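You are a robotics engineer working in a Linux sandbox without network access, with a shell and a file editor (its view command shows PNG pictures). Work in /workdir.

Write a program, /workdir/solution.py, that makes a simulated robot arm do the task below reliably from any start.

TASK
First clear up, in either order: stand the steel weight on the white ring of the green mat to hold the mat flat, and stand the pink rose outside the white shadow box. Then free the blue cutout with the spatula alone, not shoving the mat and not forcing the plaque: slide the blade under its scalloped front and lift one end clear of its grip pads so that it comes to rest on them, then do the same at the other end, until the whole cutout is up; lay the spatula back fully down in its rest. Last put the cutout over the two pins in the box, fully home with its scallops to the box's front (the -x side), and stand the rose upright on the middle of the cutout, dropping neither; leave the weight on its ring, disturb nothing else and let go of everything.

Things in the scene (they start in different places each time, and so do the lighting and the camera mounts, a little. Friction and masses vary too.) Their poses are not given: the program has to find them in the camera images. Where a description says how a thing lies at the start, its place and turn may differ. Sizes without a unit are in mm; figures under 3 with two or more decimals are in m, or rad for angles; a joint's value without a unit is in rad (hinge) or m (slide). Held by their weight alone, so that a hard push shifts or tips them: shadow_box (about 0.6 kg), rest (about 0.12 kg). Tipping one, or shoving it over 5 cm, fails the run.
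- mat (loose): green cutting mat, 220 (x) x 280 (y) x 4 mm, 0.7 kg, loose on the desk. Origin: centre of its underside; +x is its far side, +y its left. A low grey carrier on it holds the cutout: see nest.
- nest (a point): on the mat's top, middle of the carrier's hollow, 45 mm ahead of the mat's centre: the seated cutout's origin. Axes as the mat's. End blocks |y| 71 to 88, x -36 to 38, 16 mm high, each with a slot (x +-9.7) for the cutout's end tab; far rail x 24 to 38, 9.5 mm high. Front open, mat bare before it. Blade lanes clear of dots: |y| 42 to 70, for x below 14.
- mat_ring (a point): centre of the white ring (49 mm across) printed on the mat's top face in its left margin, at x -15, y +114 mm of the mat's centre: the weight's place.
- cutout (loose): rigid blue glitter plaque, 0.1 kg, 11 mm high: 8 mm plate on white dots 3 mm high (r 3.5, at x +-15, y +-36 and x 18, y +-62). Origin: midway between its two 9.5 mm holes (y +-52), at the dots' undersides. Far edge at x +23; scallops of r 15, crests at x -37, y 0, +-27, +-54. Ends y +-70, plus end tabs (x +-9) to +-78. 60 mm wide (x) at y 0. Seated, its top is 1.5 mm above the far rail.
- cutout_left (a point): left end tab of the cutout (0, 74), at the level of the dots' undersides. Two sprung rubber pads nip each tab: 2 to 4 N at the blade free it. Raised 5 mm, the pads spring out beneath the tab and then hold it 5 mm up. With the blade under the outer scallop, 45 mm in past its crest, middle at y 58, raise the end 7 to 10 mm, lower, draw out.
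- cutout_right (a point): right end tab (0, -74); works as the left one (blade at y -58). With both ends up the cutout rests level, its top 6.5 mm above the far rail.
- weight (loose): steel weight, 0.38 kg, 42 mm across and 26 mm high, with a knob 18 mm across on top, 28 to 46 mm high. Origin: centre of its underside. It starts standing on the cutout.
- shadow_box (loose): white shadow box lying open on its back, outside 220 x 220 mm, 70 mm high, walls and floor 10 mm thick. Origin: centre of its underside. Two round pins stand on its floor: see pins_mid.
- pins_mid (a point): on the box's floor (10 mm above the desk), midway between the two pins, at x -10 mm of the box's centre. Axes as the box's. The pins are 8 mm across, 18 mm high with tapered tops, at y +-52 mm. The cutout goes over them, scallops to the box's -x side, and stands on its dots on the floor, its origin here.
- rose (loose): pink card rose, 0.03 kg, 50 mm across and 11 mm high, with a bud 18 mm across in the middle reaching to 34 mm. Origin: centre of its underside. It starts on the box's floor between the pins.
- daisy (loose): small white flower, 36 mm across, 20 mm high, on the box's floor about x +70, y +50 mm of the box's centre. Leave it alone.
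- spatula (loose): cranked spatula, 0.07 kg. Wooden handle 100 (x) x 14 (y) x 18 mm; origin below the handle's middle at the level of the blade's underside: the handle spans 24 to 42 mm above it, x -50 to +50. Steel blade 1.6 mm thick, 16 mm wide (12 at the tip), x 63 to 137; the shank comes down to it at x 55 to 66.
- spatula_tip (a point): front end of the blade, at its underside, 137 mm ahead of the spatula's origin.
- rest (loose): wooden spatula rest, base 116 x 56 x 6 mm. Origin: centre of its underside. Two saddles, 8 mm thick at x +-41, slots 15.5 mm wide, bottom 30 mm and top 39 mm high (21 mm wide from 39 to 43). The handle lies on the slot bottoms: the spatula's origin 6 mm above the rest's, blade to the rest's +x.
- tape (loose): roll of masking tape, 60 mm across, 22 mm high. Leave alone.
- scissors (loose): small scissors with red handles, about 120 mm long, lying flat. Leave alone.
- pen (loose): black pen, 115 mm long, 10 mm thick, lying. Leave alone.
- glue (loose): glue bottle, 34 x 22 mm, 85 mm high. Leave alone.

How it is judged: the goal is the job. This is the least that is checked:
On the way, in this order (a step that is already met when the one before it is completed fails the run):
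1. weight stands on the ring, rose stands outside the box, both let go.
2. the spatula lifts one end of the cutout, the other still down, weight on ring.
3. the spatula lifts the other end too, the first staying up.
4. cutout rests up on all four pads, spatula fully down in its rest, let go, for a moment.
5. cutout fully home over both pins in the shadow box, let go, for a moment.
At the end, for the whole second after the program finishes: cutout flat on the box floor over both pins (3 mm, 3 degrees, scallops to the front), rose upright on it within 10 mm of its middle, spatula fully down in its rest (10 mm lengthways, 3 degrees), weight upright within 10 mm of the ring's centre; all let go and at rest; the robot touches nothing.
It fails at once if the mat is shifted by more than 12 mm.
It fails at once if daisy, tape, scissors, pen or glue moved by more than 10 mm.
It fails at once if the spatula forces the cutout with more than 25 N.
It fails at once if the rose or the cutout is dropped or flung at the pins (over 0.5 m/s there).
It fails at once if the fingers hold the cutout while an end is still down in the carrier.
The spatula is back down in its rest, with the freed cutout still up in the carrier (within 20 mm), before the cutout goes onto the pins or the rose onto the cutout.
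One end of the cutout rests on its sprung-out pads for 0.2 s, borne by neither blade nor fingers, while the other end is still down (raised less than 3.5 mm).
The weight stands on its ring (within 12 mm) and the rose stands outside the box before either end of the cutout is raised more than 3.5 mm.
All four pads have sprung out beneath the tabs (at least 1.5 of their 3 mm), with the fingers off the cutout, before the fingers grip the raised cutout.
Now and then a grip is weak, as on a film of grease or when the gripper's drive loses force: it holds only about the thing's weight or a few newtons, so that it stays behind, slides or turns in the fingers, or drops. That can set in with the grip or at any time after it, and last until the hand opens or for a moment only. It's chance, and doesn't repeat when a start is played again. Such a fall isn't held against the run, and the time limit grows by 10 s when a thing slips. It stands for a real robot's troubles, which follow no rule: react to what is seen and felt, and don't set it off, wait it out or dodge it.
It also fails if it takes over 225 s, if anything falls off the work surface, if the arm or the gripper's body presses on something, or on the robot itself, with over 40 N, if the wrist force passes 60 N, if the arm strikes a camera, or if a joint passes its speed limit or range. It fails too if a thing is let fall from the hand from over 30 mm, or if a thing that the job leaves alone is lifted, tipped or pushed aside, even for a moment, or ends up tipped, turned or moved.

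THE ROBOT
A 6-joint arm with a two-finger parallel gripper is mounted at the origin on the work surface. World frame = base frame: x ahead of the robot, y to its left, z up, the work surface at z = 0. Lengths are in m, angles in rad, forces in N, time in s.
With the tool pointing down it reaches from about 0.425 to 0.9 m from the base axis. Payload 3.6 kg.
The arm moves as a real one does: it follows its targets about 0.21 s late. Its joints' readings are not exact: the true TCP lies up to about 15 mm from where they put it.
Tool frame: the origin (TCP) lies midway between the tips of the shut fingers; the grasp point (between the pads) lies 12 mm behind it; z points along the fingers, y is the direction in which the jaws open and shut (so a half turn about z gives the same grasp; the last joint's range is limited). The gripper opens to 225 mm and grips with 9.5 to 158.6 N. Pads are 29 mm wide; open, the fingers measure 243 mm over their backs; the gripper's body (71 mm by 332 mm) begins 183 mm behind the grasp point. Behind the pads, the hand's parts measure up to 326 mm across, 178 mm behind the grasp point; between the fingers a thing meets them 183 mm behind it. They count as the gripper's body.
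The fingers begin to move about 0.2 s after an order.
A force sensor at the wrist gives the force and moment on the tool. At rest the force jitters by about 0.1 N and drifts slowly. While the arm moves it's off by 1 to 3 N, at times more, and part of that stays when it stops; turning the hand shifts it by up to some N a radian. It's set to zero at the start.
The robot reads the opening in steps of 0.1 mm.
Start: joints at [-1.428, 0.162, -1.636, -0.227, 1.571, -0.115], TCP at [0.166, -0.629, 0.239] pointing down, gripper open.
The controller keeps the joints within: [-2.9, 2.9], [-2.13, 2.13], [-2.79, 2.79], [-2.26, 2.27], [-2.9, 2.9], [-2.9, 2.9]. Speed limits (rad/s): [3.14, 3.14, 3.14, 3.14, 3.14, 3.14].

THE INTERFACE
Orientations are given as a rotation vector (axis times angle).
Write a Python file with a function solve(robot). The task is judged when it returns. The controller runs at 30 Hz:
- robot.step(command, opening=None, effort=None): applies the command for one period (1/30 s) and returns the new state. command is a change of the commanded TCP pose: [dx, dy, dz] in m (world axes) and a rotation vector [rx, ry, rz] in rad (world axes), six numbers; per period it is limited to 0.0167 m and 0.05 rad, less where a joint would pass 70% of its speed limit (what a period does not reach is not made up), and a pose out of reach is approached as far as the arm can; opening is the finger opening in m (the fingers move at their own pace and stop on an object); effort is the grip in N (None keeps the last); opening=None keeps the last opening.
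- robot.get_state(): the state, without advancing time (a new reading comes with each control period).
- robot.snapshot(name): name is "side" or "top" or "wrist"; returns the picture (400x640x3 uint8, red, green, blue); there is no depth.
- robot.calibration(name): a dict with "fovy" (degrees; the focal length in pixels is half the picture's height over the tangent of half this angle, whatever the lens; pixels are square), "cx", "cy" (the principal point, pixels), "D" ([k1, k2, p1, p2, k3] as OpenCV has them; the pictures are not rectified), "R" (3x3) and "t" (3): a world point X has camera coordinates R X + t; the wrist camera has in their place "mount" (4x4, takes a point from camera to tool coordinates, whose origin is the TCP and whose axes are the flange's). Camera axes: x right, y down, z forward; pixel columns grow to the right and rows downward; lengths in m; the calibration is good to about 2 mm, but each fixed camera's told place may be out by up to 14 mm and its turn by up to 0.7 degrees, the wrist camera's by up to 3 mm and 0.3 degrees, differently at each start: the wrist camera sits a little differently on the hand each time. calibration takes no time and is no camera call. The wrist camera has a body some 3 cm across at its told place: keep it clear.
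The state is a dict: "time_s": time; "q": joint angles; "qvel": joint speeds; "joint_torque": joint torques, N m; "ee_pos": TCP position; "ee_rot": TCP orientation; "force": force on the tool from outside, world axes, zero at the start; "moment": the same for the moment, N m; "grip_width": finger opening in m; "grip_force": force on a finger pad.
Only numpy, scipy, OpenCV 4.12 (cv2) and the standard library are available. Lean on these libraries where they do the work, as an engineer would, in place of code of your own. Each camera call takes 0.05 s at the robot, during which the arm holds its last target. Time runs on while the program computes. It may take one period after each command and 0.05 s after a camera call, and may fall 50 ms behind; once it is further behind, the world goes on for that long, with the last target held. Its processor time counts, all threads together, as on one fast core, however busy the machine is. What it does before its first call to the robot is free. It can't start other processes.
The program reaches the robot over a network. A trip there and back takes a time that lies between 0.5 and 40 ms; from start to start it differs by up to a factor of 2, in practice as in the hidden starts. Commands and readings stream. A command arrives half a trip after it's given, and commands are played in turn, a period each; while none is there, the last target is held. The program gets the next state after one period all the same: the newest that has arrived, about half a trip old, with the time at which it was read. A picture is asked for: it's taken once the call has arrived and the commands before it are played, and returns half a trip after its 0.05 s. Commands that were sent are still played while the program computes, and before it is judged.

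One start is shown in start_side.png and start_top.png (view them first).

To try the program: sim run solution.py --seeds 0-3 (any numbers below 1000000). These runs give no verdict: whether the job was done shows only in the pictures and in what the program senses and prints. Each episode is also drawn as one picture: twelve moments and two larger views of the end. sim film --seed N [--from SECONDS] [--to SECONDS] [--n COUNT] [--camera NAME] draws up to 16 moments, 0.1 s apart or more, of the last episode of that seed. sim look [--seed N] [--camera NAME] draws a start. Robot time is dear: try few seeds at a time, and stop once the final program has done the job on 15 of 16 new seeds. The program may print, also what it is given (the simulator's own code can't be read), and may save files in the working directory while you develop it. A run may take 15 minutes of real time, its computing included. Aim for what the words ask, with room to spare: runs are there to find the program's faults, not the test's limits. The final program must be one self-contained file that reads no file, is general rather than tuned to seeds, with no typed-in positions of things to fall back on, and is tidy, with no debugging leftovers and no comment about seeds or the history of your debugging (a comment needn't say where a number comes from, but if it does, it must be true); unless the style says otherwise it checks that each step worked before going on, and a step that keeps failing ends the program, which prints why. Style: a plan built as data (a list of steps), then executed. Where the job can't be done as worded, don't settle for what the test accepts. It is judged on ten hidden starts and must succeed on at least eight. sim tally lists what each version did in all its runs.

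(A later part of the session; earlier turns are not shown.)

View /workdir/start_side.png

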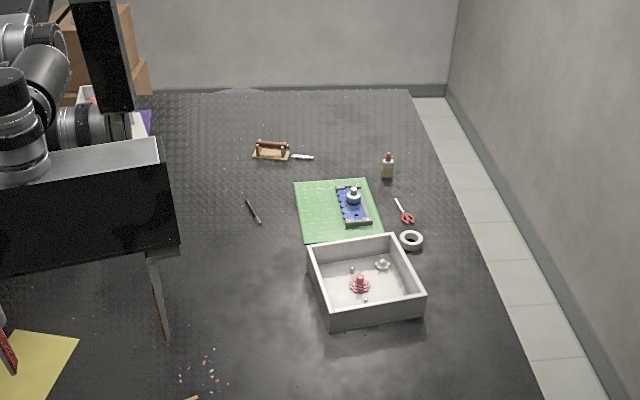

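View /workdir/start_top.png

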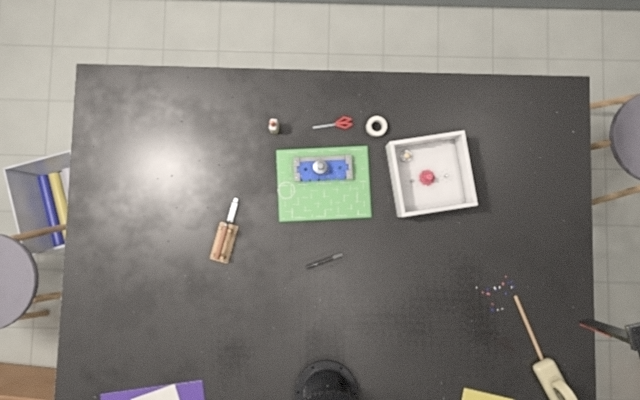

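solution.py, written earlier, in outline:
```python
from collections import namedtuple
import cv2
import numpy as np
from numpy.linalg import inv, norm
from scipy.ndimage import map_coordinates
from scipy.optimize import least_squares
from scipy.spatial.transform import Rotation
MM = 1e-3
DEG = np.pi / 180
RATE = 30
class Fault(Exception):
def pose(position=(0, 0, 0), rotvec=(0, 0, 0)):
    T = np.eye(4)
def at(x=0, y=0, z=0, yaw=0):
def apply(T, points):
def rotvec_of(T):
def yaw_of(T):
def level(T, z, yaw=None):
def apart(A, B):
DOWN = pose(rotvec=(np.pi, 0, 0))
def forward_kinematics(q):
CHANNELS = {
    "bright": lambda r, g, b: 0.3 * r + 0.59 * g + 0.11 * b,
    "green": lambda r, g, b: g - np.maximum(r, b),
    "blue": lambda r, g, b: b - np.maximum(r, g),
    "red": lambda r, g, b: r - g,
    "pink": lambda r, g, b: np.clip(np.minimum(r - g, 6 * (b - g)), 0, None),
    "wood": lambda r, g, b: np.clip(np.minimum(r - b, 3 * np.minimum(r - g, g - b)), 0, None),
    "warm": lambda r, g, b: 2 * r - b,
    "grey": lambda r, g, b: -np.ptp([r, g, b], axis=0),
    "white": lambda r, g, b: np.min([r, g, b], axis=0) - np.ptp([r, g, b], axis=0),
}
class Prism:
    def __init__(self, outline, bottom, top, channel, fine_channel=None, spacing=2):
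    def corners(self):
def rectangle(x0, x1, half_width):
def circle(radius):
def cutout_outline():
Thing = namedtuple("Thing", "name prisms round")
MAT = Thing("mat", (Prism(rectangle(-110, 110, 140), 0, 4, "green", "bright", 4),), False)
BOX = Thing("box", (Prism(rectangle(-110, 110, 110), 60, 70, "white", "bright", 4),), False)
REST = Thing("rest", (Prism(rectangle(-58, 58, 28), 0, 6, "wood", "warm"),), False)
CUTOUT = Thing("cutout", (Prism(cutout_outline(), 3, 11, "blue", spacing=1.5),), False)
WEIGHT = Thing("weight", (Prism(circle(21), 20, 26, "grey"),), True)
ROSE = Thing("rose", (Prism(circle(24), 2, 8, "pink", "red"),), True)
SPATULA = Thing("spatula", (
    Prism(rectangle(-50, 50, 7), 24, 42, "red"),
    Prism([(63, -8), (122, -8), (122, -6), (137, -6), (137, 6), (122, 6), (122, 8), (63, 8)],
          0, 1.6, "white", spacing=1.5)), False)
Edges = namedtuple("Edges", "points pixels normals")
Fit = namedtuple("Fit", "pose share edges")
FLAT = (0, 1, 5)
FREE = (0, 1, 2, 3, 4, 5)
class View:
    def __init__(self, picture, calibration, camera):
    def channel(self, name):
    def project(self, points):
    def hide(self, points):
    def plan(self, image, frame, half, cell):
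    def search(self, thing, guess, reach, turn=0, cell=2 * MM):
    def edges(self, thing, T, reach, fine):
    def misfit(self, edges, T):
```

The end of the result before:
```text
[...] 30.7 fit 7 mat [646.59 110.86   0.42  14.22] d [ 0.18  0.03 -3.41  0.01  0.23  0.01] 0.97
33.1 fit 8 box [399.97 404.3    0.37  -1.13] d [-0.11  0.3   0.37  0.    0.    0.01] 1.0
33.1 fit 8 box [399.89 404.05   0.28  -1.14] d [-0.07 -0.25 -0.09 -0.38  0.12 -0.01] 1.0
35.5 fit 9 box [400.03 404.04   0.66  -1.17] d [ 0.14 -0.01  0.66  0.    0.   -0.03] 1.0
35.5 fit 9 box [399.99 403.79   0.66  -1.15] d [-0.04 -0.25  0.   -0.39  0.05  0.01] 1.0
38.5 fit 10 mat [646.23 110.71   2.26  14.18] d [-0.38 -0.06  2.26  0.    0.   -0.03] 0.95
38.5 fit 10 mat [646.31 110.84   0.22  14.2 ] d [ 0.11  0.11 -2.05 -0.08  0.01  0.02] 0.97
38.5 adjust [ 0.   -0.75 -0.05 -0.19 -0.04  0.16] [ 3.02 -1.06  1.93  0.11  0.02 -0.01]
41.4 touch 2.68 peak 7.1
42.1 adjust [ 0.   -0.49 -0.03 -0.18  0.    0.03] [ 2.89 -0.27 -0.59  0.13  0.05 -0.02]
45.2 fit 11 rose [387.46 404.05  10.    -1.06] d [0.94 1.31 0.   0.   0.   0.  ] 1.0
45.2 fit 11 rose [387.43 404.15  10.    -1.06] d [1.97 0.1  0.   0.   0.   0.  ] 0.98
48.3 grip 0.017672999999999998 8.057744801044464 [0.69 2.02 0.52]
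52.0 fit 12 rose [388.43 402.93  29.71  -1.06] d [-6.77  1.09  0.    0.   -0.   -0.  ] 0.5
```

```bash
cd /workdir; cat > lg.py <<'E'
from solution import *
import pickle,sys
np.set_printoptions(precision=2,suppress=True,linewidth=200)
L=pickle.load(open(sys.argv[1],'rb'));a,b,k=float(sys.argv[2]),float(sys.argv[3]),int(sys.argv[4])
for T,o,s,e,h in [l for l in L['log'] if a<l[2]['time_s']<b][::k]:
    H=forward_kinematics(s['q']+o)@DOWN
    print('%.2f'%s['time_s'],T[:3,3]*1000,'err',(H-T)[:3,3]*1000,np.degrees(rotvec_of(inv(T)@H)),'F',s['force'],'M',s['moment'],'w %.1f g %.1f'%(s['grip_width']*1000,s['grip_force']))
E
cat > im.py <<'E'
import pickle,sys,cv2,numpy as np
L=pickle.load(open(sys.argv[1],'rb'));I=[]
for k in sys.argv[2:]:
    s=L['shots'][int(k)];im=cv2.resize(s['im'][50:300,190:440,::-1],None,fx=2,fy=2,interpolation=cv2.INTER_CUBIC);cv2.putText(im,'%s t=%.1f'%(k,s['state']['time_s']),(5,20),0,.6,(0,255,255));I.append(im)
n=min(3,len(I))
while len(I)%n:I.append(I[0]*0)
cv2.imwrite('m.png',np.vstack([np.hstack(I[i:i+n]) for i in range(0,len(I),n)]))
E
f=d/r_21764115.pkl; python3 lg.py $f 20.9 22.2 1; python3 lg.py $f 47.5 51 2; python3 im.py $f 10 11 12
```

View /workdir/m.png

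```text
20.92 [574.43  91.66   6.34] err [-0.47 -0.46 -0.38] [-0.01 -0.06  0.01] F [-0.77  2.61  2.02] M [-0.09  0.44  0.04] w 0.5 g 0.9
20.95 [574.43  91.66   6.3 ] err [-0.49 -0.48 -0.37] [-0.01 -0.06  0.01] F [-1.98  2.44  4.03] M [-0.14  0.91  0.04] w 0.5 g 1.9
20.98 [574.43  91.66   6.23] err [-0.46 -0.49 -0.29] [-0.01 -0.06  0.01] F [-2.96  2.57  5.68] M [-0.16  1.28  0.04] w 0.5 g 2.7
21.02 [574.43  91.66   6.23] err [-0.49 -0.47 -0.33] [-0.01 -0.06  0.01] F [-3.98  2.41  7.22] M [-0.16  1.67  0.03] w 0.5 g 3.5
21.05 [574.43  91.66   6.23] err [-0.47 -0.46 -0.31] [-0.01 -0.07  0.01] F [-4.95  2.45  8.75] M [-0.2   2.04  0.04] w 0.5 g 4.2
21.08 [574.43  91.66   5.93] err [-0.47 -0.47 -0.03] [-0.01 -0.07  0.01] F [-6.13  2.41 10.31] M [-0.21  2.41  0.02] w 0.5 g 5.0
21.12 [574.43  91.66   5.93] err [-0.45 -0.48 -0.03] [-0.01 -0.07  0.01] F [-6.86  2.33 11.45] M [-0.23  2.72  0.05] w 0.5 g 5.6
21.15 [574.43  91.66   5.93] err [-0.45 -0.48 -0.03] [-0.01 -0.08  0.01] F [-7.76  2.29 12.69] M [-0.26  3.03  0.05] w 0.5 g 6.3
21.18 [574.43  91.66   5.93] err [-0.45 -0.46 -0.04] [-0.01 -0.08  0.01] F [-9.98  2.1  15.98] M [-0.29  3.84  0.03] w 0.5 g 7.9
21.22 [574.43  91.66   5.93] err [-0.43 -0.47 -0.05] [-0.01 -0.08  0.01] F [-11.7    2.08  18.86] M [-0.33  4.47  0.04] w 0.5 g 9.3
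21.25 [574.43  91.66   5.93] err [-0.44 -0.48 -0.06] [-0.01 -0.09  0.01] F [-12.83   2.    20.48] M [-0.37  4.93  0.03] w 0.5 g 10.2
21.28 [574.43  91.66   6.33] err [-0.41 -0.47 -0.45] [-0.01 -0.09  0.01] F [-13.74   1.95  21.78] M [-0.36  5.23  0.05] w 0.5 g 10.8
21.32 [574.43  91.66   7.13] err [-0.41 -0.47 -1.25] [-0.02 -0.09  0.01] F [-14.51   1.84  22.69] M [-0.38  5.44  0.03] w 0.5 g 11.2
21.35 [574.43  91.66   8.33] err [-0.42 -0.47 -2.45] [-0.02 -0.1   0.01] F [-14.54   2.01  22.74] M [-0.39  5.46  0.05] w 0.5 g 11.3
21.38 [574.43  91.66   9.93] err [-0.4  -0.48 -4.03] [-0.02 -0.1   0.01] F [-14.47   1.87  22.77] M [-0.39  5.47  0.06] w 0.5 g 11.3
21.42 [574.43  91.66  11.93] err [-0.42 -0.49 -6.05] [-0.02 -0.1   0.01] F [-14.44   1.98  22.89] M [-0.39  5.47  0.04] w 0.5 g 11.3
21.45 [574.43  91.66  13.53] err [-0.42 -0.47 -7.66] [-0.02 -0.1   0.01] F [-14.5    1.98  22.81] M [-0.38  5.46  0.03] w 0.5 g 11.3
21.48 [574.43  91.66  14.73] err [-0.42 -0.49 -8.85] [-0.02 -0.1   0.01] F [-14.5    2.04  22.77] M [-0.38  5.47  0.02] w 0.5 g 11.3
21.52 [574.43  91.66  15.53] err [-0.41 -0.48 -9.65] [-0.02 -0.1   0.01] F [-14.06   2.01  22.91] M [-0.37  5.32  0.05] w 0.5 g 11.3
21.55 [574.43  91.66  15.93] err [-0.69 -0.48 -9.97] [-0.01 -0.07  0.01] F [3.3  3.01 2.7 ] M [-0.07 -0.6   0.03] w 0.5 g 0.4
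21.58 [574.41  91.22   5.22] err [-1.57 -0.06  0.71] [0.02 0.11 0.  ] F [0.35 2.2  0.49] M [-0.12 -0.09  0.05] w 0.5 g 0.2
21.62 [574.41  91.22   5.22] err [-2.7  -0.1   0.76] [0.05 0.24 0.  ] F [-0.03  2.27 -0.45] M [-0.12  0.02  0.05] w 0.5 g 0.0
21.65 [574.41  91.22   5.22] err [-3.69 -0.13  0.94] [0.08 0.35 0.  ] F [-0.88  3.06  1.18] M [-0.08  0.22  0.05] w 0.5 g 0.0
21.68 [574.41  91.22   5.22] err [-3.86 -0.13  0.92] [0.08 0.37 0.  ] F [ 1.3   2.73 -0.8 ] M [-0.08 -0.09  0.04] w 0.5 g 0.0
21.72 [574.41  91.22   5.22] err [-3.83 -0.14  0.94] [0.08 0.37 0.  ] F [0.62 2.42 1.57] M [-0.14 -0.03  0.06] w 0.5 g 0.0
21.75 [574.41  91.22   5.22] err [-3.75 -0.11  0.99] [0.08 0.35 0.  ] F [-1.2   2.48 -1.48] M [-0.1   0.25  0.06] w 0.5 g 0.0
21.78 [574.41  91.22   5.22] err [-2.85 -0.1   1.45] [ 0.05  0.23 -0.  ] F [1.11 3.18 0.59] M [-0.01 -0.07  0.06] w 0.5 g 0.0
21.82 [574.41  91.22   5.22] err [-1.75 -0.13  1.85] [ 0.02  0.08 -0.01] F [0.84 3.13 1.45] M [-0.06 -0.04  0.04] w 0.5 g 0.0
21.85 [574.41  91.22   5.22] err [-0.81 -0.22  2.07] [-0.01 -0.04 -0.02] F [1.   2.44 1.38] M [-0.09 -0.04  0.06] w 0.5 g 0.0
21.88 [574.41  91.22   5.22] err [-0.14 -0.29  2.12] [-0.03 -0.12 -0.03] F [0.42 2.58 0.72] M [-0.09 -0.01  0.04] w 0.5 g 0.0
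21.92 [574.41  91.22   5.22] err [ 0.3  -0.35  2.03] [-0.04 -0.16 -0.03] F [0.26 2.75 0.58] M [-0.09  0.    0.05] w 0.5 g 0.0
21.95 [574.41  91.22   5.22] err [ 0.59 -0.38  1.88] [-0.04 -0.19 -0.04] F [0.63 2.87 0.17] M [-0.09  0.01  0.05] w 0.5 g 0.0
21.98 [574.41  91.22   5.22] err [ 0.79 -0.43  1.72] [-0.05 -0.21 -0.04] F [0.3  2.64 0.27] M [-0.1   0.02  0.05] w 0.5 g 0.0
22.02 [574.41  91.22   5.22] err [ 0.94 -0.46  1.55] [-0.05 -0.22 -0.05] F [0.3  2.83 0.01] M [-0.08  0.02  0.04] w 0.5 g 0.0
22.05 [574.41  91.22   5.22] err [ 1.01 -0.47  1.38] [-0.05 -0.22 -0.05] F [0.69 2.56 0.18] M [-0.09  0.03  0.03] w 0.5 g 0.0
22.08 [574.41  91.22   5.22] err [ 1.06 -0.47  1.22] [-0.05 -0.22 -0.05] F [0.57 2.91 0.14] M [-0.07  0.03  0.04] w 0.5 g 0.0
22.12 [574.41  91.22   5.22] err [ 1.11 -0.48  1.08] [-0.05 -0.22 -0.05] F [0.61 3.01 0.01] M [-0.07  0.01  0.04] w 0.5 g 0.0
22.15 [574.41  91.22   5.22] err [ 1.09 -0.48  0.94] [-0.05 -0.21 -0.05] F [0.46 2.89 0.14] M [-0.1   0.04  0.03] w 0.5 g 0.0
22.18 [574.41  91.22   5.22] err [ 1.11 -0.5   0.83] [-0.05 -0.21 -0.05] F [0.49 3.02 0.21] M [-0.08  0.04  0.05] w 0.5 g 0.0
47.51 [387.43 404.15  25.  ] err [ 0.03 -0.07  0.02] [-0.01 -0.08 -0.  ] F [0.8  2.19 0.57] M [-0.07  0.04  0.05] w 45.0 g 0.0
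47.58 [387.43 404.15  25.  ] err [ 0.01 -0.07 -0.06] [-0.01 -0.07 -0.  ] F [0.61 2.12 0.49] M [-0.07  0.02  0.06] w 45.0 g 0.0
47.64 [387.43 404.15  25.  ] err [ 0.03 -0.08 -0.08] [-0.01 -0.08 -0.  ] F [0.71 2.2  0.48] M [-0.09  0.02  0.01] w 45.0 g 0.0
47.71 [387.43 404.15  25.  ] err [ 0.01 -0.09 -0.14] [-0.01 -0.07 -0.  ] F [0.74 2.14 0.45] M [-0.09  0.03  0.03] w 45.0 g 0.0
47.77 [387.43 404.15  25.  ] err [ 0.01 -0.08 -0.13] [-0.01 -0.07 -0.  ] F [0.55 2.4  0.49] M [-0.1   0.03  0.04] w 45.0 g 0.0
47.84 [387.43 404.15  25.  ] err [-0.01 -0.09 -0.17] [-0.01 -0.07 -0.  ] F [0.73 2.19 0.57] M [-0.11  0.04  0.05] w 45.0 g 0.0
47.91 [387.43 404.15  25.  ] err [ 0.01 -0.11 -0.17] [-0.02 -0.07 -0.  ] F [0.26 2.38 0.65] M [-0.09  0.07  0.02] w 40.4 g 0.0
47.98 [387.43 404.15  25.  ] err [-0.   -0.1  -0.18] [-0.02 -0.07 -0.  ] F [0.38 2.46 0.66] M [-0.1   0.07  0.05] w 32.5 g 0.0
48.04 [387.43 404.15  25.  ] err [-0.02 -0.12 -0.2 ] [-0.02 -0.07 -0.  ] F [0.49 2.58 0.68] M [-0.08  0.07  0.04] w 23.7 g 0.0
48.11 [387.43 404.15  25.  ] err [-0.01 -0.1  -0.18] [-0.02 -0.07 -0.  ] F [0.84 2.31 0.81] M [-0.09 -0.04  0.04] w 17.5 g 15.1
48.17 [387.43 404.15  25.  ] err [ 0.   -0.09 -0.17] [-0.01 -0.07  0.  ] F [0.86 2.29 0.86] M [-0.1   0.01  0.04] w 17.5 g 15.0
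48.24 [387.43 404.15  25.  ] err [-0.02 -0.11 -0.19] [-0.02 -0.07 -0.  ] F [0.77 2.27 1.04] M [-0.1   0.    0.03] w 17.5 g 15.0
48.31 [387.43 404.15  25.16] err [-0.   -0.08 -0.33] [-0.01 -0.07 -0.  ] F [0.63 2.32 0.54] M [-0.11  0.03  0.04] w 17.8 g 3.1
48.38 [387.43 404.15  25.96] err [ 0.   -0.09 -1.13] [-0.01 -0.07 -0.  ] F [0.73 2.16 0.53] M [-0.09  0.02  0.04] w 17.9 g 2.1
48.44 [387.43 404.15  27.4 ] err [-0.02 -0.09 -2.59] [-0.02 -0.07 -0.  ] F [0.67 2.16 0.6 ] M [-0.11  0.04  0.04] w 17.9 g 2.1
48.51 [387.43 404.15  29.  ] err [-0.01 -0.09 -4.17] [-0.01 -0.07 -0.  ] F [0.79 2.2  0.52] M [-0.08  0.04  0.02] w 17.9 g 2.1
48.58 [387.43 404.15  30.6 ] err [-0.   -0.09 -5.77] [-0.01 -0.07 -0.  ] F [0.85 2.18 0.48] M [-0.11  0.02  0.04] w 17.9 g 2.1
48.64 [387.43 404.15  32.2 ] err [-0.53 -0.5  -7.68] [-0.07  0.    0.  ] F [ 0.26  1.66 -0.34] M [-0.07  0.01  0.04] w 17.9 g 2.1
48.71 [387.43 404.15  33.8 ] err [-1.97 -1.67 -9.39] [-0.22  0.17 -0.  ] F [ 0.92  1.63 -0.56] M [-0.09  0.03  0.05] w 17.9 g 2.1
48.77 [387.43 404.15  35.4 ] err [ -3.15  -2.58 -10.23] [-0.3   0.28 -0.  ] F [ 1.15  2.07 -0.4 ] M [-0.08  0.02  0.05] w 17.9 g 2.1
48.84 [387.43 404.15  36.52] err [-3.19 -2.63 -9.45] [-0.3   0.27 -0.  ] F [ 0.43  1.88 -0.03] M [-0.12  0.06  0.04] w 17.9 g 2.1
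48.91 [387.43 404.15  37.  ] err [-2.34 -1.96 -7.23] [-0.22  0.18 -0.  ] F [0.97 2.41 0.61] M [-0.09  0.    0.04] w 17.8 g 2.1
48.98 [387.43 404.15  38.36] err [-1.55 -1.32 -6.13] [-0.15  0.09 -0.  ] F [0.79 2.47 0.78] M [-0.08  0.01  0.05] w 17.8 g 2.1
49.04 [387.43 404.15  41.53] err [-1.   -0.88 -7.42] [-0.1   0.03 -0.  ] F [1.12 1.75 0.7 ] M [-0.08  0.01  0.03] w 17.8 g 2.1
49.11 [387.43 404.15  46.07] err [ -0.74  -0.67 -10.36] [-0.07  0.   -0.  ] F [ 1.02  1.98 -0.05] M [-0.09  0.01  0.04] w 17.8 g 2.1
49.17 [387.43 404.15  50.6 ] err [ -0.61  -0.56 -12.78] [-0.07 -0.   -0.  ] F [ 0.59  1.86 -0.86] M [-0.09  0.02  0.04] w 17.7 g 2.1
49.24 [387.43 404.15  55.13] err [ -0.45  -0.46 -14.25] [-0.06 -0.02 -0.  ] F [ 1.32  2.05 -0.82] M [-0.11  0.03  0.04] w 17.4 g 2.0
49.34 [387.43 404.15  59.67] err [ -0.13  -0.2  -12.86] [-0.03 -0.05 -0.  ] F [0.6  2.36 0.04] M [-0.09  0.02  0.03] w 3.7 g 0.0
49.41 [387.43 404.15  59.67] err [ 0.   -0.08 -8.58] [-0.02 -0.06 -0.  ] F [0.71 2.61 0.35] M [-0.1   0.03  0.04] w 0.9 g 0.0
49.48 [387.43 404.15  59.67] err [ 0.22  0.08 -4.83] [ 0.01 -0.09 -0.  ] F [0.86 2.25 1.13] M [-0.07  0.01  0.04] w 0.5 g 0.0
49.54 [387.43 404.15  59.67] err [ 0.26  0.13 -2.53] [ 0.01 -0.1  -0.  ] F [0.8  2.22 0.97] M [-0.08  0.02  0.03] w 0.5 g 0.0
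49.61 [387.43 404.15  59.67] err [ 0.14  0.04 -1.38] [ 0.   -0.09  0.  ] F [0.52 2.05 0.43] M [-0.07 -0.03  0.07] w 5.0 g 0.0
49.67 [387.43 404.15  59.67] err [ 0.04 -0.06 -0.84] [-0.01 -0.07 -0.  ] F [0.96 1.79 0.22] M [-0.1  -0.02  0.06] w 12.9 g 0.0
49.74 [387.43 404.15  59.67] err [-0.04 -0.12 -0.59] [-0.02 -0.06 -0.  ] F [1.09 1.71 0.41] M [-0.1  -0.02  0.04] w 21.7 g 0.0
49.81 [387.43 404.15  59.67] err [-0.09 -0.15 -0.48] [-0.02 -0.06  0.  ] F [1.15 1.9  0.39] M [-0.07 -0.02  0.06] w 30.6 g 0.0
49.88 [387.43 404.15  59.67] err [-0.09 -0.17 -0.4 ] [-0.03 -0.06 -0.  ] F [0.89 1.88 0.32] M [-0.08  0.01  0.04] w 39.5 g 0.0
49.94 [387.43 404.15  59.67] err [-0.09 -0.18 -0.36] [-0.03 -0.06 -0.  ] F [0.67 2.14 0.58] M [-0.07  0.04  0.04] w 43.6 g 0.0
50.01 [387.43 404.15  61.03] err [-0.07 -0.14 -1.66] [-0.02 -0.06 -0.  ] F [0.71 2.2  0.53] M [-0.07  0.02  0.04] w 44.6 g 0.0
50.08 [387.43 404.15  64.21] err [-0.06 -0.15 -4.76] [-0.02 -0.06 -0.  ] F [0.83 2.23 0.18] M [-0.08  0.03  0.03] w 44.9 g 0.0
50.14 [387.43 404.15  68.76] err [-0.15 -0.19 -8.82] [-0.03 -0.05 -0.  ] F [ 0.93  2.24 -0.02] M [-0.08  0.02  0.02] w 45.0 g 0.0
50.21 [387.43 404.15  73.3 ] err [ -0.2   -0.25 -11.89] [-0.04 -0.04 -0.  ] F [ 0.91  2.16 -0.72] M [-0.08  0.02  0.03] w 45.0 g 0.0
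50.27 [387.43 404.15  77.85] err [ -0.16  -0.21 -13.71] [-0.04 -0.04 -0.  ] F [ 0.41  2.56 -0.02] M [-0.09  0.03  0.04] w 45.0 g 0.0
50.34 [387.43 404.15  81.94] err [ -0.04  -0.13 -14.2 ] [-0.03 -0.05 -0.  ] F [ 0.58  2.6  -0.27] M [-0.1   0.05  0.05] w 45.0 g 0.0
50.41 [387.43 404.15  84.21] err [  0.04  -0.05 -12.39] [-0.02 -0.06 -0.  ] F [0.94 1.76 1.13] M [-0.1   0.04  0.05] w 45.0 g 0.0
50.48 [387.43 404.15  85.17] err [ 0.18  0.06 -9.18] [-0.   -0.08 -0.  ] F [0.94 1.75 1.47] M [-0.1   0.05  0.04] w 45.0 g 0.0
50.54 [387.43 404.15  87.72] err [ 0.25  0.12 -8.22] [ 0.01 -0.09  0.  ] F [0.84 2.21 1.11] M [-0.07  0.02  0.04] w 45.0 g 0.0
50.61 [387.43 404.15  91.78] err [ 0.23  0.08 -9.69] [ 0.01 -0.09 -0.  ] F [1.7  2.15 1.28] M [-0.08  0.02  0.04] w 45.0 g 0.0
50.67 [387.43 404.15  95.85] err [  0.06  -0.06 -11.49] [-0.01 -0.07 -0.  ] F [ 1.41  2.35 -0.18] M [-0.09  0.05  0.04] w 45.0 g 0.0
50.74 [387.43 404.15  99.92] err [ -0.06  -0.15 -12.76] [-0.03 -0.05 -0.  ] F [ 0.72  1.66 -0.33] M [-0.1   0.03  0.04] w 45.0 g 0.0
50.81 [387.43 404.15 103.47] err [ -0.05  -0.14 -12.91] [-0.03 -0.05 -0.  ] F [1.04 2.38 0.17] M [-0.08  0.03  0.05] w 45.0 g 0.0
50.88 [387.43 404.15 105.  ] err [ -0.02  -0.1  -10.72] [-0.02 -0.06  0.  ] F [1.27 2.54 0.77] M [-0.09  0.03  0.03] w 45.0 g 0.0
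50.94 [385.15 404.15 105.  ] err [ 2.38 -0.02 -6.99] [-0.01 -0.07 -0.  ] F [1.37 2.59 1.34] M [-0.09  0.03  0.03] w 45.0 g 0.0
```

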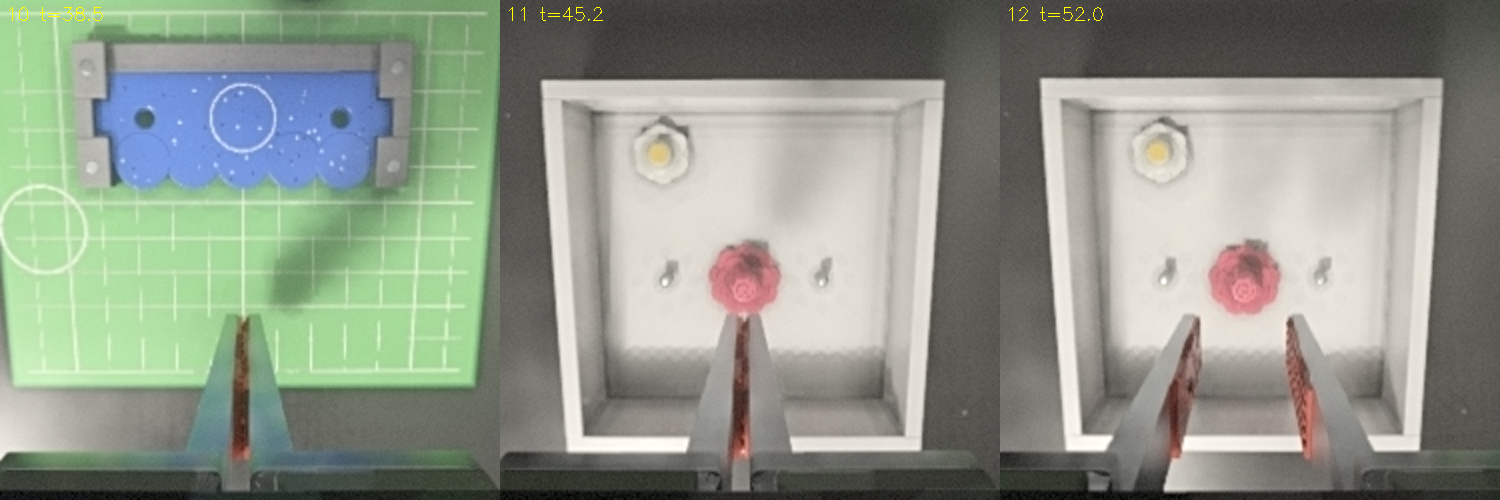

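```bash
cd /workdir; cat > j.py <<'E'
from solution import *
import pickle,sys
np.set_printoptions(precision=2,suppress=True,linewidth=200)
def ik(T,q):
    f=lambda q:np.r_[(forward_kinematics(q)-T)[:3,3],rotvec_of(inv(T)@forward_kinematics(q))]
    return least_squares(f,q,method='lm').x
L=pickle.load(open(sys.argv[1],'rb'));a,b,k=float(sys.argv[2]),float(sys.argv[3]),int(sys.argv[4]);q0=None
for T,o,s,e,h in [l for l in L['log'] if a<l[2]['time_s']<b][::k]:
    qc=ik(T@DOWN,s['q'])-o
    if q0 is None:q0=qc
    print('%.2f'%s['time_s'],(qc-q0)[:4]*1000,(s['q']-q0)[:4]*1000,s['joint_torque'][:4])
E
f=d/r_21764115.pkl; python3 j.py $f 46.4 49.3 2; python3 -c "
import pickle,cv2,numpy as np
L=pickle.load(open('$f','rb'));I=[L['shots'][k]['im'][...,::-1] for k in (1,2,5,6,7,10)]
cv2.imwrite('m.png',np.vstack([np.hstack(I[i:i+2]) for i in (0,2,4)]))"; python3 lg.py $f 15 18 4
```

View /workdir/m.png

```text
46.41 [0. 0. 0. 0.] [ 0.64 -7.21  8.58 11.51] [-12.85 -20.55  16.91 -18.13]
46.48 [ 0.  0.  0. -0.] [ 0.64 -3.74  4.87  5.24] [-12.94 -19.46  16.48 -18.11]
46.54 [ 0.    2.85 -1.76 -4.61] [ 0.6  -1.95  2.57  1.7 ] [-12.92 -18.68  16.14 -18.04]
46.61 [  0.     9.56  -5.81 -15.37] [ 0.62 -0.92  1.11 -0.47] [-12.98 -17.23  15.61 -18.21]
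46.67 [  0.    19.3  -11.49 -30.79] [ 0.6   0.7  -0.46 -3.46] [-13.1  -15.48  14.79 -18.4 ]
46.74 [  0.    29.2  -17.03 -46.23] [ 0.61  4.22 -2.96 -9.39] [-13.1  -14.6   14.26 -18.58]
46.81 [  0.    39.26 -22.44 -61.7 ] [  0.62  10.1   -6.75 -18.79] [-13.01 -15.27  14.27 -18.61]
46.88 [  0.    49.49 -27.71 -77.2 ] [  0.58  17.83 -11.4  -30.7 ] [-12.94 -16.11  14.24 -18.65]
46.94 [  0.    58.84 -32.33 -91.17] [  0.55  26.69 -16.54 -44.25] [-13.02 -16.77  14.12 -18.76]
47.01 [  0.    64.08 -34.85 -98.94] [  0.56  36.19 -21.73 -58.71] [-12.97 -17.66  13.95 -18.69]
47.08 [   0.     65.14  -35.35 -100.49] [  0.56  45.58 -26.71 -72.84] [-12.86 -19.49  14.16 -18.5 ]
47.14 [   0.     65.14  -35.35 -100.49] [  0.53  53.51 -30.82 -84.53] [-12.86 -21.29  14.33 -18.16]
47.21 [   0.     65.14  -35.35 -100.49] [  0.53  58.89 -33.52 -92.55] [-12.83 -21.27  14.29 -18.14]
47.27 [   0.     65.14  -35.35 -100.49] [  0.54  62.01 -35.06 -97.35] [-12.81 -20.58  13.9  -18.08]
47.34 [   0.     65.14  -35.35 -100.49] [   0.55   63.69  -35.83 -100.02] [-12.83 -20.07  13.6  -17.93]
47.41 [   0.     65.14  -35.35 -100.49] [   0.53   64.51  -36.19 -101.48] [-12.8  -19.66  13.5  -17.98]
47.48 [   0.     65.14  -35.35 -100.49] [   0.55   64.92  -36.4  -102.21] [-12.74 -19.46  13.45 -17.96]
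47.54 [   0.     65.14  -35.35 -100.49] [   0.54   65.16  -36.51 -102.58] [-12.69 -19.48  13.39 -18.02]
47.61 [   0.     65.14  -35.35 -100.49] [   0.54   65.28  -36.59 -102.77] [-12.72 -19.4   13.43 -17.94]
47.67 [   0.     65.14  -35.35 -100.49] [   0.55   65.34  -36.6  -102.84] [-12.61 -19.31  13.39 -17.99]
47.74 [   0.     65.14  -35.35 -100.49] [   0.56   65.37  -36.62 -102.86] [-12.6  -19.4   13.32 -18.03]
47.81 [   0.     65.14  -35.35 -100.49] [   0.55   65.43  -36.61 -102.85] [-12.48 -19.45  13.4  -18.02]
47.88 [   0.     65.14  -35.35 -100.49] [   0.56   65.45  -36.63 -102.86] [-12.46 -19.29  13.36 -17.94]
47.94 [   0.     65.14  -35.35 -100.49] [   0.54   65.44  -36.66 -102.86] [-12.4  -19.38  13.35 -18.02]
48.01 [   0.     65.14  -35.35 -100.49] [   0.55   65.45  -36.61 -102.87] [-12.37 -19.35  13.34 -17.98]
48.08 [   0.     65.14  -35.35 -100.49] [   0.54   65.48  -36.62 -102.85] [-12.3  -19.3   13.33 -18.01]
48.14 [   0.     65.14  -35.35 -100.49] [   0.55   65.45  -36.62 -102.88] [-12.21 -19.3   13.3  -17.95]
48.21 [   0.     65.14  -35.35 -100.49] [   0.56   65.49  -36.63 -102.85] [-12.15 -19.3   13.33 -17.88]
48.27 [   0.     65.14  -35.35 -100.49] [   0.52   65.48  -36.61 -102.83] [-12.17 -19.24  13.37 -17.82]
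48.34 [  0.    63.96 -34.8  -98.76] [   0.52   65.47  -36.65 -102.84] [-12.06 -19.18  13.38 -17.93]
48.41 [  0.    61.23 -33.49 -94.72] [   0.49   65.46  -36.64 -102.85] [-12.07 -21.3   13.71 -17.46]
48.48 [  0.    57.34 -31.61 -88.95] [   0.54   65.47  -36.65 -102.87] [-11.94 -29.84  15.45 -15.22]
48.54 [  0.    53.48 -29.7  -83.18] [   0.57   65.48  -36.64 -102.85] [-11.96 -47.83  19.51 -10.01]
48.61 [  0.    49.64 -27.78 -77.42] [   0.53   65.46  -36.61 -102.71] [-11.82 -73.81  25.62  -2.97]
48.67 [  0.    45.82 -25.84 -71.66] [  0.55  64.21 -36.66 -97.88] [-11.69 -78.1   33.6   -4.52]
48.74 [  0.    42.02 -23.88 -65.91] [  0.55  60.59 -36.64 -91.14] [-11.66 -76.7   43.54  -4.59]
48.81 [  0.    38.62 -22.1  -60.73] [  0.54  56.03 -35.99 -84.52] [-11.74 -76.55  47.45  -5.03]
48.88 [  0.    36.74 -21.11 -57.85] [  0.56  51.12 -33.13 -78.26] [-11.56 -75.08  46.09  -4.53]
48.94 [  0.    35.31 -20.34 -55.65] [  0.54  46.46 -29.83 -72.5 ] [-11.51 -73.89  45.42  -4.41]
49.01 [  0.    30.02 -17.48 -47.51] [  0.53  42.67 -27.1  -67.65] [-11.42 -73.69  45.59  -4.49]
49.08 [  0.    20.63 -12.25 -32.88] [  0.53  39.52 -24.98 -63.37] [-11.45 -75.42  46.34  -4.35]
49.14 [  0.    10.37  -6.29 -16.66] [  0.53  35.72 -22.62 -57.63] [-11.33 -77.27  47.39  -4.12]
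49.21 [ 0.    0.29 -0.18 -0.48] [  0.54  29.95 -19.21 -48.67] [-11.3  -77.27  47.8   -4.12]
49.27 [ 0.   -9.59  6.07 15.67] [  0.56  22.25 -14.67 -36.8 ] [-11.17 -76.23  47.78  -4.08]
15.03 [352.78 400.37 139.89] err [-1.47  0.36 -0.63] [ 0.01 -0.07 -0.04] F [0.73 2.13 0.17] M [-0.12  0.08  0.05] w 0.5 g 0.0
15.16 [362.06 387.27 138.41] err [-10.69  13.5    0.96] [ 0.01 -0.08 -0.69] F [0.74 2.39 0.35] M [-0.13  0.06  0.05] w 0.5 g 0.0
15.29 [381.94 359.18 135.23] err [-25.14  37.18   5.36] [ 0.1  -0.17 -1.83] F [-2.17  5.06 -0.75] M [0.15 0.34 0.04] w 0.5 g 0.0
15.43 [408.45 321.73 130.98] err [-38.29  55.96   7.89] [ 0.01 -0.08 -2.75] F [-1.1   3.07  1.77] M [0.14 0.3  0.03] w 0.5 g 0.0
15.56 [434.97 284.28 126.74] err [-42.78  63.64   8.79] [ 0.01 -0.09 -3.14] F [0.   3.09 0.74] M [0.   0.14 0.04] w 0.5 g 0.0
15.69 [461.48 246.83 122.5 ] err [-43.77  65.96   9.49] [ 0.01 -0.14 -3.28] F [-0.06  3.36 -2.38] M [-0.06  0.08  0.04] w 0.5 g 0.0
15.82 [487.99 209.39 118.26] err [-42.86  67.07  12.71] [ 0.1  -0.48 -3.32] F [ 0.89  2.92 -0.18] M [-0.1   0.09  0.02] w 0.5 g 0.0
15.96 [514.51 171.94 114.02] err [-44.3   66.61  11.76] [ 0.03 -0.39 -3.34] F [1.32 2.14 2.39] M [-0.1   0.    0.04] w 0.5 g 0.0
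16.09 [541.02 134.49 109.77] err [-48.09  65.72   8.37] [-0.04  0.01 -3.34] F [-1.69  1.22 -1.65] M [-0.11  0.14  0.03] w 0.5 g 0.0
16.23 [560.9  106.4  106.59] err [-41.55  56.77   7.49] [-0.04  0.01 -2.88] F [-0.23  2.96 -0.26] M [-0.16  0.02  0.05] w 0.5 g 0.0
16.36 [570.18  93.29 105.11] err [-27.51  36.67   5.32] [-0.04  0.01 -1.9 ] F [1.34 1.59 0.01] M [-0.31 -0.12  0.06] w 0.5 g 0.0
16.49 [570.85  92.36 105.  ] err [-12.7   14.92   2.89] [-0.04  0.01 -0.85] F [ 1.57  0.17 -0.47] M [-0.36 -0.15  0.05] w 0.5 g 0.0
16.62 [570.85  92.36 105.  ] err [-5.13  4.6   1.51] [-0.05 -0.04 -0.28] F [1.38 1.62 0.49] M [-0.22 -0.02  0.04] w 0.5 g 0.0
16.76 [570.85  92.36  98.5 ] err [-2.24  1.05  6.84] [-0.05 -0.05 -0.08] F [0.53 2.57 0.71] M [-0.12  0.05  0.05] w 0.5 g 0.0
16.89 [570.85  92.36  81.6 ] err [ 1.06 -0.05 21.94] [-0.1  -0.25 -0.02] F [0.2  2.71 0.44] M [-0.09  0.19  0.04] w 0.5 g 0.0
17.02 [570.85  92.36  58.2 ] err [ 4.27 -0.46 36.55] [-0.16 -0.52 -0.01] F [0.64 2.94 2.48] M [-0.09  0.1   0.02] w 0.5 g 0.0
17.16 [570.85  92.36  43.9 ] err [ 3.98 -0.6  31.64] [-0.13 -0.42 -0.01] F [ 1.15  3.9  -0.03] M [-0.07  0.08  0.04] w 0.5 g 0.0
17.29 [570.85  92.36  40.  ] err [ 3.53 -0.68 17.39] [-0.12 -0.35 -0.02] F [ 0.92  2.34 -1.41] M [-0.07  0.1   0.03] w 0.5 g 0.0
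17.43 [570.85  92.36  40.  ] err [ 2.77 -0.72  6.56] [-0.11 -0.29 -0.01] F [ 0.17  2.46 -1.57] M [-0.07  0.09  0.05] w 0.5 g 0.0
17.56 [570.85  92.36  40.  ] err [ 1.33 -0.83  1.98] [-0.08 -0.19 -0.01] F [ 0.51  3.16 -0.59] M [-0.07  0.09  0.06] w 0.5 g 0.0
17.69 [570.85  92.36  40.  ] err [ 0.52 -0.9   0.44] [-0.07 -0.14 -0.  ] F [ 0.57  3.23 -0.01] M [-0.07  0.1   0.05] w 0.5 g 0.0
17.82 [570.85  92.36  40.  ] err [ 0.03 -0.92 -0.18] [-0.06 -0.1  -0.  ] F [0.52 3.05 0.15] M [-0.05  0.07  0.05] w 0.5 g 0.0
```

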